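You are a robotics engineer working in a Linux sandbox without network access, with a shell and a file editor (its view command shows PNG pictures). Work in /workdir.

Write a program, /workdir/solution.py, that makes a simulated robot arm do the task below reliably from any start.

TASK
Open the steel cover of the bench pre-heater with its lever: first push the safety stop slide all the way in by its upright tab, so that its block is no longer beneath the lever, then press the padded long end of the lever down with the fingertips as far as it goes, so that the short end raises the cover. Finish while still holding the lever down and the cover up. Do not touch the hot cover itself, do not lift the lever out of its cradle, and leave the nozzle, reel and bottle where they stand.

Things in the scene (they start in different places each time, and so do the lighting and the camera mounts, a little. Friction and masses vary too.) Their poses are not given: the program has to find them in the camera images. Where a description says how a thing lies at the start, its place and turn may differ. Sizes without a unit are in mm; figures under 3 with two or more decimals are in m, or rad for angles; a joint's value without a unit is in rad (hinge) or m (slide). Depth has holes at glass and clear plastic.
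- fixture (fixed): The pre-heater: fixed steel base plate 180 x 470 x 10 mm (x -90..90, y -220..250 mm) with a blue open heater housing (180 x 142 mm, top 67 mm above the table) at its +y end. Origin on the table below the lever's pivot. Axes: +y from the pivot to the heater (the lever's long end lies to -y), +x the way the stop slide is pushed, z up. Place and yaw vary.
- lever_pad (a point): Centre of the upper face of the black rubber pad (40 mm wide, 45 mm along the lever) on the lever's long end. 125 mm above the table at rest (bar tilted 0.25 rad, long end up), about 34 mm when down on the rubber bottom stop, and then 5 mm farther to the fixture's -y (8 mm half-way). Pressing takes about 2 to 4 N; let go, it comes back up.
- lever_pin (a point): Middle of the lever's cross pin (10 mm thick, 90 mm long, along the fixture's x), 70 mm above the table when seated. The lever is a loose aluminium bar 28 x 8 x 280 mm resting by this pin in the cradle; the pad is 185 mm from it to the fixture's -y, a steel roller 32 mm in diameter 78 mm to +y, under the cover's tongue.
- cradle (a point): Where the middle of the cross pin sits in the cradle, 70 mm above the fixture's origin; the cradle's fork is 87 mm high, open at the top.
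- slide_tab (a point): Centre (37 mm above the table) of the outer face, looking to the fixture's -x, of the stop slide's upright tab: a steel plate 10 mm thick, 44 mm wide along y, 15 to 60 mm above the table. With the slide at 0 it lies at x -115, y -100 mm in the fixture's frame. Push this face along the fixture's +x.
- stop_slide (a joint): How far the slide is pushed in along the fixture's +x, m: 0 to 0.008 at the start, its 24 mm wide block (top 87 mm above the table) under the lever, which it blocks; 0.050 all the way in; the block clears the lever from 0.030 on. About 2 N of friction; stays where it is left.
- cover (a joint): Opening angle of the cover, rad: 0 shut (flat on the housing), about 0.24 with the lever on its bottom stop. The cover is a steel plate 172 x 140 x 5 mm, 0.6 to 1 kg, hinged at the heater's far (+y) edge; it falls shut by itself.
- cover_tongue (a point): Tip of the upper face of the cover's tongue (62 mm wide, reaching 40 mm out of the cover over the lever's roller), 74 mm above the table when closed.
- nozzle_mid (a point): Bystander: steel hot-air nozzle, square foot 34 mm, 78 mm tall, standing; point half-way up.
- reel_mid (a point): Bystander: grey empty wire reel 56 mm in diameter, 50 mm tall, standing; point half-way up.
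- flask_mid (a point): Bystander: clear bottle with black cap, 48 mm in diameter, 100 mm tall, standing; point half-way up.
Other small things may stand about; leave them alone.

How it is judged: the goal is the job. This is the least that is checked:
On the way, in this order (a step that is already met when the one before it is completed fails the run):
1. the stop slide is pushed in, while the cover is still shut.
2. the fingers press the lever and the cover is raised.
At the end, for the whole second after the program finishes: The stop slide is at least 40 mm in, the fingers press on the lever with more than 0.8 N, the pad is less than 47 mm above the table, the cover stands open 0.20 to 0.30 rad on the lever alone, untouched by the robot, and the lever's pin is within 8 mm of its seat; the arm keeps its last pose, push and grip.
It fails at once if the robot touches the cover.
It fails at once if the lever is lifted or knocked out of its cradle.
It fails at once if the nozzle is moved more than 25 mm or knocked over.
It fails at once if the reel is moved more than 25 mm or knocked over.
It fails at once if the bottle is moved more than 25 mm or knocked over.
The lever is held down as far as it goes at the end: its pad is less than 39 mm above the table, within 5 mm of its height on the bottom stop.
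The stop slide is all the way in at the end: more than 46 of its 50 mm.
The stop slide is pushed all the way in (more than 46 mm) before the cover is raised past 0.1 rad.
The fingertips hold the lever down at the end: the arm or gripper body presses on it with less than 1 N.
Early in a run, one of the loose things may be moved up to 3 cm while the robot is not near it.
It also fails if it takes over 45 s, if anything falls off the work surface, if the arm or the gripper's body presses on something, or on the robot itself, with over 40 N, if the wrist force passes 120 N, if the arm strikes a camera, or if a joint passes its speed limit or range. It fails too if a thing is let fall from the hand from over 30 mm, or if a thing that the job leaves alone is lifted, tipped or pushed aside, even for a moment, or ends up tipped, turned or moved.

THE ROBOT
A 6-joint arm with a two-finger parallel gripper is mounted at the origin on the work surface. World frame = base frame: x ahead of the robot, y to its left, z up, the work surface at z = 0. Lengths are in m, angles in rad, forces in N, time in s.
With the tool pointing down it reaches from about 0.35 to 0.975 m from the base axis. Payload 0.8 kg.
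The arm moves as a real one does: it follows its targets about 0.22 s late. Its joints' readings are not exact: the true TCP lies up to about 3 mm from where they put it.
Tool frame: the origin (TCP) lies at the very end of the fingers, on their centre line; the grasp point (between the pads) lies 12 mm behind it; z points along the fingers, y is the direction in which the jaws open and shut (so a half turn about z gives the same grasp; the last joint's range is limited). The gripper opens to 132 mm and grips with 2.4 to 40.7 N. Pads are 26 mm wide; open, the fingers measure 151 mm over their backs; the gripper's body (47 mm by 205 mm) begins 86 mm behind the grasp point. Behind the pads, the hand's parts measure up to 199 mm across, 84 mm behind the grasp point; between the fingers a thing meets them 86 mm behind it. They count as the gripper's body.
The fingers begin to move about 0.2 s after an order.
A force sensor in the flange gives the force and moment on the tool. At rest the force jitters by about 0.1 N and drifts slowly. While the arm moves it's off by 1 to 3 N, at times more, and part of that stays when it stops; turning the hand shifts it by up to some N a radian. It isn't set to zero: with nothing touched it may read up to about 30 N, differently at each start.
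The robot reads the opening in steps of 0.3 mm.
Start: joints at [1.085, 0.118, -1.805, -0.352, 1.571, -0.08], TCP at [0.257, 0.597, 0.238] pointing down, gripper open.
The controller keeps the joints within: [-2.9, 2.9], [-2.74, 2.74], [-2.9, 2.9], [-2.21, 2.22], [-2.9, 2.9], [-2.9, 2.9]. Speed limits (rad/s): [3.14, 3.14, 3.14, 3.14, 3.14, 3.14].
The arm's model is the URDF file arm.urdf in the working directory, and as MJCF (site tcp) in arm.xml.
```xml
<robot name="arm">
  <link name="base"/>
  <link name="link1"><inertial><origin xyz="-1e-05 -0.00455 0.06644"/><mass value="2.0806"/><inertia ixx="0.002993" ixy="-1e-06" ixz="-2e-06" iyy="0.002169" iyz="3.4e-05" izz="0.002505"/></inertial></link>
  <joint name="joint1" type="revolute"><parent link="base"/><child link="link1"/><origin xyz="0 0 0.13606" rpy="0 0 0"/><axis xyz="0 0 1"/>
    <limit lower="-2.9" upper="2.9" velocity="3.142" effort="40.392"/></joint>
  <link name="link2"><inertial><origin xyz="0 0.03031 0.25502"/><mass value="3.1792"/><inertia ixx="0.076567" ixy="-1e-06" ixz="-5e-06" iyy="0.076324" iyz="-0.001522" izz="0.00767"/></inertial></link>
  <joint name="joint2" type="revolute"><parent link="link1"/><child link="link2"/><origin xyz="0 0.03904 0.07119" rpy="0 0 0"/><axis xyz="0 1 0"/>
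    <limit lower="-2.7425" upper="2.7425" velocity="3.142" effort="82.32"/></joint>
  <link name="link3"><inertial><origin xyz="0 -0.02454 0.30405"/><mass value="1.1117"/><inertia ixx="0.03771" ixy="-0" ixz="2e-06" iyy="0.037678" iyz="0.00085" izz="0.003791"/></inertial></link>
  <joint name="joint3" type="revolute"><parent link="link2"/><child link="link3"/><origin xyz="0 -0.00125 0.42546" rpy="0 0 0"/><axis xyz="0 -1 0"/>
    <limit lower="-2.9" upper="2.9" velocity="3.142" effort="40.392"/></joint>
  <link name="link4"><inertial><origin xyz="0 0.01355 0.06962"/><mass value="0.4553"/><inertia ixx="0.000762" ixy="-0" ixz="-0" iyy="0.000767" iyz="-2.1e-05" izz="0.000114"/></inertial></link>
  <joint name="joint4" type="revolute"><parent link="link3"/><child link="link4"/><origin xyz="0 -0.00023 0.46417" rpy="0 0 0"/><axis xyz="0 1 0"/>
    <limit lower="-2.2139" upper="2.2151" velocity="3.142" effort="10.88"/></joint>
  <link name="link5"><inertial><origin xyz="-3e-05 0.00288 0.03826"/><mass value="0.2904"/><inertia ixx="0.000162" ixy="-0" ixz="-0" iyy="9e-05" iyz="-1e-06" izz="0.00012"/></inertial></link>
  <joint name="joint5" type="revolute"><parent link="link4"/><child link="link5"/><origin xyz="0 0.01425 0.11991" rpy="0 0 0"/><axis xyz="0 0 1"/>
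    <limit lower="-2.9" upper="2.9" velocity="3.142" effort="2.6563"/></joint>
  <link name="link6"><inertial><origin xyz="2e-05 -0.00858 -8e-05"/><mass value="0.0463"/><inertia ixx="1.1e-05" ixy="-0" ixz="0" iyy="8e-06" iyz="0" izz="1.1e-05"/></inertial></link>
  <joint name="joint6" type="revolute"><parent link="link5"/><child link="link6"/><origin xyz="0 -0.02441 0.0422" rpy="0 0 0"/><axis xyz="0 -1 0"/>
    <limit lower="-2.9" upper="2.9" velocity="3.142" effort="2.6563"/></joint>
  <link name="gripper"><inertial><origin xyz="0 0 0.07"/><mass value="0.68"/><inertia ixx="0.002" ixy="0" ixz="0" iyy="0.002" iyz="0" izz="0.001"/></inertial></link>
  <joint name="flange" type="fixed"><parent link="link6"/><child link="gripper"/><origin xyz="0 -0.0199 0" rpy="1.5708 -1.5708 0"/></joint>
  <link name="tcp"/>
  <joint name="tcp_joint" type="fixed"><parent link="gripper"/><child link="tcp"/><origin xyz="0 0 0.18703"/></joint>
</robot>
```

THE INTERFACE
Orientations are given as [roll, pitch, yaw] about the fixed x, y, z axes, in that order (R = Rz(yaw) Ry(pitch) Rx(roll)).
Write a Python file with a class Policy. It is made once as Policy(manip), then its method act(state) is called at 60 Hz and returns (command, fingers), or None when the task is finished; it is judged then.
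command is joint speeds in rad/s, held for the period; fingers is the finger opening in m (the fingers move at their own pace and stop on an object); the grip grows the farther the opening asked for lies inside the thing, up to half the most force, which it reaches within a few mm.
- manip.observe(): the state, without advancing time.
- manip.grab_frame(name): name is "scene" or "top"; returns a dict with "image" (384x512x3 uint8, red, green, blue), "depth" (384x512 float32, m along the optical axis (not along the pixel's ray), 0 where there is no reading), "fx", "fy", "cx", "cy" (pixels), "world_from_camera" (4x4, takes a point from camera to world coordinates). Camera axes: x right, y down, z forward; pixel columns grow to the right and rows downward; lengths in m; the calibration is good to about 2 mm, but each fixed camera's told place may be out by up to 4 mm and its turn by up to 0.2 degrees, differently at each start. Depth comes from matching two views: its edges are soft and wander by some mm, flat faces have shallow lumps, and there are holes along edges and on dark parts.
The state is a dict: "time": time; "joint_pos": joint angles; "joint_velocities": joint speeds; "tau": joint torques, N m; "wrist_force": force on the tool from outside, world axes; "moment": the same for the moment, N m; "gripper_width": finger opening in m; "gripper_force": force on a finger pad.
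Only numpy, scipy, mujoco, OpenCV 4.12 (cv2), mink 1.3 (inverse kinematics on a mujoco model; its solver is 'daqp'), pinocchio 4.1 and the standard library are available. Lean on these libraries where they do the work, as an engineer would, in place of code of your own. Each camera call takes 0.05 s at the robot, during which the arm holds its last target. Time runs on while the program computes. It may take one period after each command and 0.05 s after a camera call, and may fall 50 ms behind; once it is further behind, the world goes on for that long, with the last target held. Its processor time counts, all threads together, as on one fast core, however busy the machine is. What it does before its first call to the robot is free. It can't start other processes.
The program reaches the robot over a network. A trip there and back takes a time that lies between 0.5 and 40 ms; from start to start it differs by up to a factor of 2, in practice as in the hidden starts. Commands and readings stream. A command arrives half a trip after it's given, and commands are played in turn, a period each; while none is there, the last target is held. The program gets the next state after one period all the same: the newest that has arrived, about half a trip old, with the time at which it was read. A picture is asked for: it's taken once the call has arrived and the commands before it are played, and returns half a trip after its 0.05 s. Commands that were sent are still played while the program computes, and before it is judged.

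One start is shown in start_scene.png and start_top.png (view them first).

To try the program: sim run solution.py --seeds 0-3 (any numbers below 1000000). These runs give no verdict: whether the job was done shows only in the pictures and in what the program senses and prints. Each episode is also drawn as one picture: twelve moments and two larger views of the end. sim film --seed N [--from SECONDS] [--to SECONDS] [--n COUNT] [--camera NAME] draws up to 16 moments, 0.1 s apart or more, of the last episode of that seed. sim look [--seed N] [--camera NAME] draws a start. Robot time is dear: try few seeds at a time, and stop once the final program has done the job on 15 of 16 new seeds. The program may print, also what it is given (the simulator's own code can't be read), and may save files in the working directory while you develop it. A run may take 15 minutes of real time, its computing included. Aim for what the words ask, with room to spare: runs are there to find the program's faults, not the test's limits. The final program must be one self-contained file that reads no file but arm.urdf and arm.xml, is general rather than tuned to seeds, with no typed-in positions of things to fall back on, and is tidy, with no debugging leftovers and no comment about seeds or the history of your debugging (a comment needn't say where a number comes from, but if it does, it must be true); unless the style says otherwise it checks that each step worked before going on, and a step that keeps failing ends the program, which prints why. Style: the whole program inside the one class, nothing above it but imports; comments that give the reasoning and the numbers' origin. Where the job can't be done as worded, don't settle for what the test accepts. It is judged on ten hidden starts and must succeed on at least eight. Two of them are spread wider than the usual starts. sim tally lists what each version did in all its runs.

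View /workdir/start_scene.png

View /workdir/start_top.png

```bash
cd /workdir; ls -la; cat arm.xml; sim --help; sim run --help; sim look --help; nproc
```

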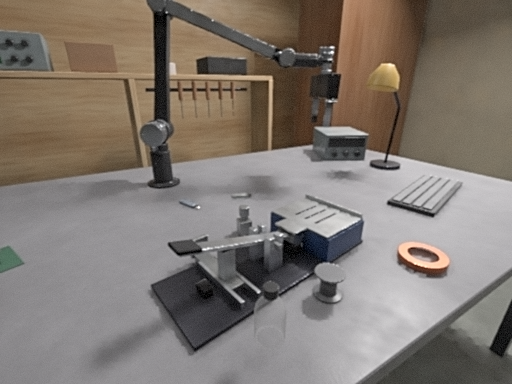

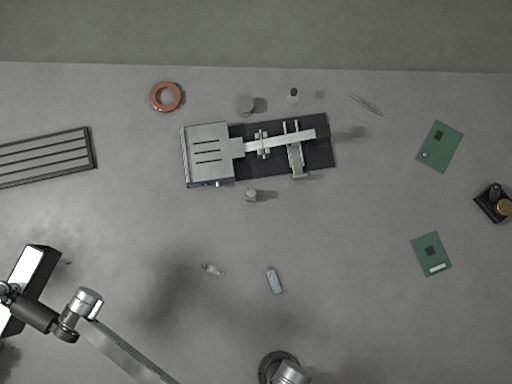

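```text
total 540
drwxr-xr-x  3 agent agent   4096 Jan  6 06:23 .
drwxr-xr-x 23 root  root    4096 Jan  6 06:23 ..
-rw-r--r--  1 agent agent   3028 Jan  1  1970 arm.urdf
-rw-r--r--  1 agent agent   2073 Jan  1  1970 arm.xml
drwxr-xr-x  2 agent agent   4096 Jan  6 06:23 pics
-rw-r--r--  1 agent agent 280618 Jan  1  1970 start_scene.png
-rw-r--r--  1 agent agent 248546 Jan  1  1970 start_top.png
<mujoco model="arm">
  <compiler angle="radian" eulerseq="XYZ"/>
  <worldbody>
    <body name="link1" pos="0 0 0.13606" euler="0 0 0">
      <joint name="joint1" axis="0 0 1" range="-2.9 2.9" armature="0.207"/>
      <inertial pos="-1e-05 -0.00455 0.06644" mass="2.0806" fullinertia="0.002993 0.002169 0.002505 -1e-06 -2e-06 3.4e-05"/>
      <body name="link2" pos="0 0.03904 0.07119" euler="0 0 0">
        <joint name="joint2" axis="0 1 0" range="-2.7425 2.7425" armature="0.396"/>
        <inertial pos="0 0.03031 0.25502" mass="3.1792" fullinertia="0.076567 0.076324 0.00767 -1e-06 -5e-06 -0.001522"/>
        <body name="link3" pos="0 -0.00125 0.42546" euler="0 0 0">
          <joint name="joint3" axis="0 -1 0" range="-2.9 2.9" armature="0.128"/>
          <inertial pos="0 -0.02454 0.30405" mass="1.1117" fullinertia="0.03771 0.037678 0.003791 -0 2e-06 0.00085"/>
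          <body name="link4" pos="0 -0.00023 0.46417" euler="0 0 0">
            <joint name="joint4" axis="0 1 0" range="-2.2139 2.2151" armature="0.0216"/>
            <inertial pos="0 0.01355 0.06962" mass="0.4553" fullinertia="0.000762 0.000767 0.000114 -0 -0 -2.1e-05"/>
            <body name="link5" pos="0 0.01425 0.11991" euler="0 0 0">
              <joint name="joint5" axis="0 0 1" range="-2.9 2.9" armature="0.00568"/>
              <inertial pos="-3e-05 0.00288 0.03826" mass="0.2904" fullinertia="0.000162 9e-05 0.00012 -0 -0 -1e-06"/>
              <body name="link6" pos="0 -0.02441 0.0422" euler="0 0 0">
                <joint name="joint6" axis="0 -1 0" range="-2.9 2.9" armature="0.00251"/>
                <inertial pos="2e-05 -0.00858 -8e-05" mass="0.0463" fullinertia="1.1e-05 8e-06 1.1e-05 -0 0 0"/>
                <body name="gripper" pos="0 -0.0199 0" euler="1.5708 -1.5708 0">
                  <inertial pos="0 0 0.070" mass="0.68" diaginertia="0.002 0.002 0.001"/>
                  <site name="tcp" pos="0 0 0.18703"/>
                </body>
              </body>
            </body>
          </body>
        </body>
      </body>
    </body>
  </worldbody>
</mujoco>usage: sim [-h] {run,look,film,tally} ...

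positional arguments:
  {run,look,film,tally}

options:
  -h, --help            show this help message and exit
usage: sim run [-h] [--seeds SEEDS] [--film] program

positional arguments:
  program

options:
  -h, --help     show this help message and exit
  --seeds SEEDS
  --film
usage: sim look [-h] [--seed SEED] [--camera CAMERA]

options:
  -h, --help       show this help message and exit
  --seed SEED
  --camera CAMERA
4
```

```bash
cd /workdir; mkdir -p data; cat > cap.py <<'E'
import numpy as np, pickle, glob
class Policy:
    def __init__(s,m): s.m=m
    def act(s,st):
        fr={n:[s.m.grab_frame(n) for _ in range(3)] for n in('top','scene')}
        k=len(glob.glob('/workdir/data/*.pkl'))
        key='%.5f'%fr['top'][0]['world_from_camera'][0,3]
        pickle.dump((st,fr),open('/workdir/data/f_%s.pkl'%key,'wb'))
        print(key,st)
        for n in fr: print(n,{k:v for k,v in fr[n][0].items() if k not in('image','depth')})
        return None
E
time sim run cap.py --seeds 0-7; ls data pics
```

```text
seed 0: ran (1.62 s)
  peaks (forces smoothed over 0.04 s; joint_speed as a share of its limit): {'wrist_N': 2.82, 'joint_speed': 0.04}
  printed:
    0.34724 {'time': 0.0, 'joint_pos': array([ 1.08506066,  0.12505297, -1.81618543, -0.33880059,  1.56957718,
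           -0.08011977]), 'joint_velocities': array([ 0.00014047, -0.02810175,  0.09105031, -0.09810888,  0.01153506,
            0.00093076]), 'tau': array([ 2.55954785e-02, -1.19478304e+01,  1.04354383e+01, -1.77312783e+00,
           -6.06870168e-03,  1.24834496e-02]), 'wrist_force': array([  4.96143058,   9.48848079, -15.89018183]), 'moment': array([ 0.24435842, -0.29825885, -0.10032974]), 'gripper_force': 0.0, 'gripper_width': 0.132404}
    top {'fx': 447.46298294114473, 'fy': 447.46298294114473, 'cx': 255.9326929781564, 'cy': 186.9756015929491, 'world_from_camera': array([[-0.00588326, -0.98526767,  0.17091812,  0.34723788],
           [-0.99998159,  0.00554319, -0.00246681,  0.08981615],
           [ 0.00148304, -0.17092949, -0.98528215,  1.3674178 ],
           [ 0.        ,  0.        ,  0.        ,  1.        ]])}
    scene {'fx': 267.33275875464165, 'fy': 267.33275875464165, 'cx': 254.7815496200663, 'cy': 195.35043040156944, 'world_from_camera': array([[ 0.46436207,  0.39886135, -0.79074489,  1.09009985],
           [ 0.88563787, -0.20543412,  0.41646416, -0.18030336],
           [ 0.00366547, -0.89370378, -0.44864253,  0.39259376],
           [ 0.        ,  0.        ,  0.        ,  1.        ]])}
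seed 1: ran (1.62 s)
  peaks (forces smoothed over 0.04 s; joint_speed as a share of its limit): {'wrist_N': 2.82, 'joint_speed': 0.04}
  printed:
    0.33221 {'time': 0.0, 'joint_pos': array([ 1.08507836,  0.1250692 , -1.81621012, -0.33881821,  1.56958218,
           -0.08007295]), 'joint_velocities': array([-0.00169662, -0.02680673,  0.09144212, -0.0971138 ,  0.01664709,
            0.00324873]), 'tau': array([  0.03237173, -11.98880634,  10.45090409,  -1.76848725,
             0.02846159,   0.02908342]), 'wrist_force': array([ 1.39989957, -9.07943318, -4.0984099 ]), 'moment': array([-0.08949045,  0.04477713, -0.10868496]), 'gripper_force': 0.0, 'gripper_width': 0.132404}
    top {'fx': 447.46298294114473, 'fy': 447.46298294114473, 'cx': 255.9326929781564, 'cy': 186.9756015929491, 'world_from_camera': array([[-1.99442514e-02, -9.83813493e-01,  1.78082109e-01,
             3.32205410e-01],
           [-9.99794840e-01,  2.02552079e-02, -7.19489768e-05,
             9.96337324e-02],
           [-3.53630576e-03, -1.78047008e-01, -9.84015629e-01,
             1.39006519e+00],
           [ 0.00000000e+00,  0.00000000e+00,  0.00000000e+00,
             1.00000000e+00]])}
    scene {'fx': 267.33275875464165, 'fy': 267.33275875464165, 'cx': 254.7815496200663, 'cy': 195.35043040156944, 'world_from_camera': array([[ 0.49978972,  0.34806953, -0.79313167,  1.09202804],
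           [ 0.86610778, -0.19214682,  0.46145088, -0.20230132],
           [ 0.00821926, -0.91756591, -0.39749873,  0.35613461],
           [ 0.        ,  0.        ,  0.        ,  1.        ]])}
seed 2: ran (1.62 s)
  peaks (forces smoothed over 0.04 s; joint_speed as a share of its limit): {'wrist_N': 2.82, 'joint_speed': 0.04}
  printed:
    0.34188 {'time': 0.0, 'joint_pos': array([ 1.08510218,  0.1250698 , -1.81619873, -0.33880224,  1.56956292,
           -0.08005875]), 'joint_velocities': array([-0.0020279 , -0.02846537,  0.09540003, -0.09604474,  0.01535986,
           -0.00102264]), 'tau': array([ 2.57077342e-02, -1.20163508e+01,  1.04342172e+01, -1.77375077e+00,
           -3.23330143e-03, -2.25248398e-02]), 'wrist_force': array([ -0.37137701,  -3.43204976, -13.64551634]), 'moment': array([ 0.12518044,  0.18376382, -0.04759538]), 'gripper_force': 0.0, 'gripper_width': 0.132404}
    top {'fx': 447.46298294114473, 'fy': 447.46298294114473, 'cx': 255.9326929781564, 'cy': 186.9756015929491, 'world_from_camera': array([[ 0.01473858, -0.984676  ,  0.1737698 ,  0.34188152],
           [-0.99957417, -0.01888697, -0.02224344,  0.1175455 ],
           [ 0.02518457, -0.17336797, -0.98453506,  1.39314009],
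           [ 0.        ,  0.        ,  0.        ,  1.        ]])}
    scene {'fx': 267.33275875464165, 'fy': 267.33275875464165, 'cx': 254.7815496200663, 'cy': 195.35043040156944, 'world_from_camera': array([[ 0.44450061,  0.38419351, -0.80920612,  1.11004906],
           [ 0.8954904 , -0.2134932 ,  0.39053502, -0.1757579 ],
           [-0.02271899, -0.89822937, -0.43893946,  0.38034595],
           [ 0.        ,  0.        ,  0.        ,  1.        ]])}
seed 3: ran (1.62 s)
  peaks (forces smoothed over 0.04 s; joint_speed as a share of its limit): {'wrist_N': 2.82, 'joint_speed': 0.04}
  printed:
    0.35514 {'time': 0.0, 'joint_pos': array([ 1.08508502,  0.12506662, -1.81621641, -0.33880425,  1.569606  ,
           -0.08008228]), 'joint_velocities': array([-0.0024654 , -0.0259477 ,  0.0940014 , -0.09551592,  0.01322535,
           -0.00039878]), 'tau': array([-4.45856597e-04, -1.20626284e+01,  1.04271774e+01, -1.73869351e+00,
            1.15123258e-02, -4.49695075e-03]), 'wrist_force': array([4.48888803, 0.01318358, 0.48021031]), 'moment': array([-0.00776093, -0.05910333, -0.02000804]), 'gripper_force': 0.0, 'gripper_width': 0.132404}
    top {'fx': 447.46298294114473, 'fy': 447.46298294114473, 'cx': 255.9326929781564, 'cy': 186.9756015929491, 'world_from_camera': array([[ 0.02310754, -0.98877735,  0.14759875,  0.35514396],
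           [-0.99971254, -0.02190974,  0.00973609,  0.10062274],
           [-0.00639297, -0.1477813 , -0.9889994 ,  1.39447234],
           [ 0.        ,  0.        ,  0.        ,  1.        ]])}
    scene {'fx': 267.33275875464165, 'fy': 267.33275875464165, 'cx': 254.7815496200663, 'cy': 195.35043040156944, 'world_from_camera': array([[ 0.46222427,  0.38647539, -0.79811371,  1.10862212],
           [ 0.8867441 , -0.2073313 ,  0.41315691, -0.19165032],
           [-0.00579898, -0.89869378, -0.43853833,  0.38147606],
           [ 0.        ,  0.        ,  0.        ,  1.        ]])}
seed 4: ran (1.62 s)
  peaks (forces smoothed over 0.04 s; joint_speed as a share of its limit): {'wrist_N': 2.82, 'joint_speed': 0.04}
  printed:
    0.33285 {'time': 0.0, 'joint_pos': array([ 1.08508253,  0.12506994, -1.81620373, -0.33879006,  1.56958587,
           -0.08008348]), 'joint_velocities': array([-0.00147832, -0.02664596,  0.09295504, -0.09818905,  0.01252402,
            0.00156268]), 'tau': array([  0.02025819, -12.04059598,  10.42703742,  -1.76135897,
            -0.03117884,  -0.01711544]), 'wrist_force': array([-11.20725182,  -0.96576399,  -3.37369398]), 'moment': array([ 0.01411391,  0.34048277, -0.12188874]), 'gripper_force': 0.0, 'gripper_width': 0.132404}
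    top {'fx': 447.46298294114473, 'fy': 447.46298294114473, 'cx': 255.9326929781564, 'cy': 186.9756015929491, 'world_from_camera': array([[ 0.01315456, -0.98366887,  0.17950632,  0.33285134],
           [-0.99984829, -0.01089022,  0.01359389,  0.0868212 ],
           [-0.01141702, -0.17965791, -0.98366289,  1.39432818],
           [ 0.        ,  0.        ,  0.        ,  1.        ]])}
    scene {'fx': 267.33275875464165, 'fy': 267.33275875464165, 'cx': 254.7815496200663, 'cy': 195.35043040156944, 'world_from_camera': array([[ 0.45461876,  0.35938366, -0.81496329,  1.10640717],
           [ 0.89063407, -0.19331658,  0.41158189, -0.16596123],
           [-0.00963011, -0.91294692, -0.40796467,  0.37940421],
           [ 0.        ,  0.        ,  0.        ,  1.        ]])}
seed 5: ran (1.62 s)
  peaks (forces smoothed over 0.04 s; joint_speed as a share of its limit): {'wrist_N': 2.82, 'joint_speed': 0.04}
  printed:
    0.34112 {'time': 0.0, 'joint_pos': array([ 1.08508635,  0.12505117, -1.81620834, -0.33883125,  1.56958923,
           -0.08010572]), 'joint_velocities': array([-0.00046611, -0.02447134,  0.09241552, -0.09937433,  0.01456892,
            0.00088899]), 'tau': array([  0.02334907, -12.09786715,  10.39573892,  -1.74695647,
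            -0.03956566,   0.01453212]), 'wrist_force': array([  2.15156065, -11.15317772,  -2.18791575]), 'moment': array([-0.66850878, -0.22508211,  0.47531001]), 'gripper_force': 0.0, 'gripper_width': 0.132404}
    top {'fx': 447.46298294114473, 'fy': 447.46298294114473, 'cx': 255.9326929781564, 'cy': 186.9756015929491, 'world_from_camera': array([[-0.01472007, -0.9858803 ,  0.16680336,  0.34112023],
           [-0.99978778,  0.01210773, -0.01666738,  0.11212958],
           [ 0.01441244, -0.16701331, -0.9858493 ,  1.38141341],
           [ 0.        ,  0.        ,  0.        ,  1.        ]])}
    scene {'fx': 267.33275875464165, 'fy': 267.33275875464165, 'cx': 254.7815496200663, 'cy': 195.35043040156944, 'world_from_camera': array([[ 0.47838526,  0.3777728 , -0.79273908,  1.09547711],
           [ 0.8779295 , -0.18551382,  0.44138919, -0.19377247],
           [ 0.01968077, -0.90712311, -0.42040496,  0.37929953],
           [ 0.        ,  0.        ,  0.        ,  1.        ]])}
seed 6: ran (1.62 s)
  peaks (forces smoothed over 0.04 s; joint_speed as a share of its limit): {'wrist_N': 2.82, 'joint_speed': 0.04}
  printed:
    0.36917 {'time': 0.0, 'joint_pos': array([ 1.08505907,  0.12504826, -1.81620898, -0.33881185,  1.56955704,
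           -0.0800618 ]), 'joint_velocities': array([-0.00262411, -0.02498461,  0.09390638, -0.09839881,  0.01289908,
            0.00176087]), 'tau': array([ 1.05413958e-02, -1.20438941e+01,  1.04321497e+01, -1.73207560e+00,
            2.66722500e-02,  1.39570870e-02]), 'wrist_force': array([-4.93340622, 12.64183782,  1.40334842]), 'moment': array([0.32030619, 0.10756682, 0.05859994]), 'gripper_force': 0.0, 'gripper_width': 0.132404}
    top {'fx': 447.46298294114473, 'fy': 447.46298294114473, 'cx': 255.9326929781564, 'cy': 186.9756015929491, 'world_from_camera': array([[ 1.18482017e-02, -9.87667462e-01,  1.56117276e-01,
             3.69171221e-01],
           [-9.99926396e-01, -1.21107146e-02, -7.30406685e-04,
             8.56325205e-02],
           [ 2.61209069e-03, -1.56097131e-01, -9.87738256e-01,
             1.38239167e+00],
           [ 0.00000000e+00,  0.00000000e+00,  0.00000000e+00,
             1.00000000e+00]])}
    scene {'fx': 267.33275875464165, 'fy': 267.33275875464165, 'cx': 254.7815496200663, 'cy': 195.35043040156944, 'world_from_camera': array([[ 0.48637933,  0.37720711, -0.78813066,  1.09129159],
           [ 0.87374255, -0.20686053,  0.44020753, -0.18778628],
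           [ 0.00301629, -0.90273114, -0.43019459,  0.38541912],
           [ 0.        ,  0.        ,  0.        ,  1.        ]])}
seed 7: ran (1.62 s)
  peaks (forces smoothed over 0.04 s; joint_speed as a share of its limit): {'wrist_N': 2.82, 'joint_speed': 0.04}
  printed:
    0.32950 {'time': 0.0, 'joint_pos': array([ 1.08506555,  0.12507054, -1.81621275, -0.33883804,  1.56958601,
           -0.08009999]), 'joint_velocities': array([-0.00224733, -0.02717468,  0.09385104, -0.09676399,  0.01595297,
           -0.00060485]), 'tau': array([  0.0194468 , -12.00866317,  10.40682212,  -1.70227508,
            -0.02717681,  -0.04347213]), 'wrist_force': array([ 2.6598317 , -8.87572993,  0.97718537]), 'moment': array([-0.18200245, -0.06217801, -0.00515824]), 'gripper_force': 0.0, 'gripper_width': 0.132404}
    top {'fx': 447.46298294114473, 'fy': 447.46298294114473, 'cx': 255.9326929781564, 'cy': 186.9756015929491, 'world_from_camera': array([[ 0.02856777, -0.98315524,  0.18052605,  0.32950451],
           [-0.99954346, -0.02631952,  0.01483749,  0.09126365],
           [-0.00983619, -0.1808675 , -0.98345828,  1.3735636 ],
           [ 0.        ,  0.        ,  0.        ,  1.        ]])}
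    scene {'fx': 267.33275875464165, 'fy': 267.33275875464165, 'cx': 254.7815496200663, 'cy': 195.35043040156944, 'world_from_camera': array([[ 0.49211831,  0.34399689, -0.7996785 ,  1.08488403],
           [ 0.87013247, -0.22207619,  0.43994506, -0.19913584],
           [-0.02624982, -0.91233125, -0.40861062,  0.35481614],
           [ 0.        ,  0.        ,  0.        ,  1.        ]])}
8 run
data:
f_0.32950.pkl
f_0.33221.pkl
f_0.33285.pkl
f_0.34112.pkl
f_0.34188.pkl
f_0.34724.pkl
f_0.35514.pkl
f_0.36917.pkl

pics:

real	0m23.349s
user	0m0.036s
sys	0m0.024s
```

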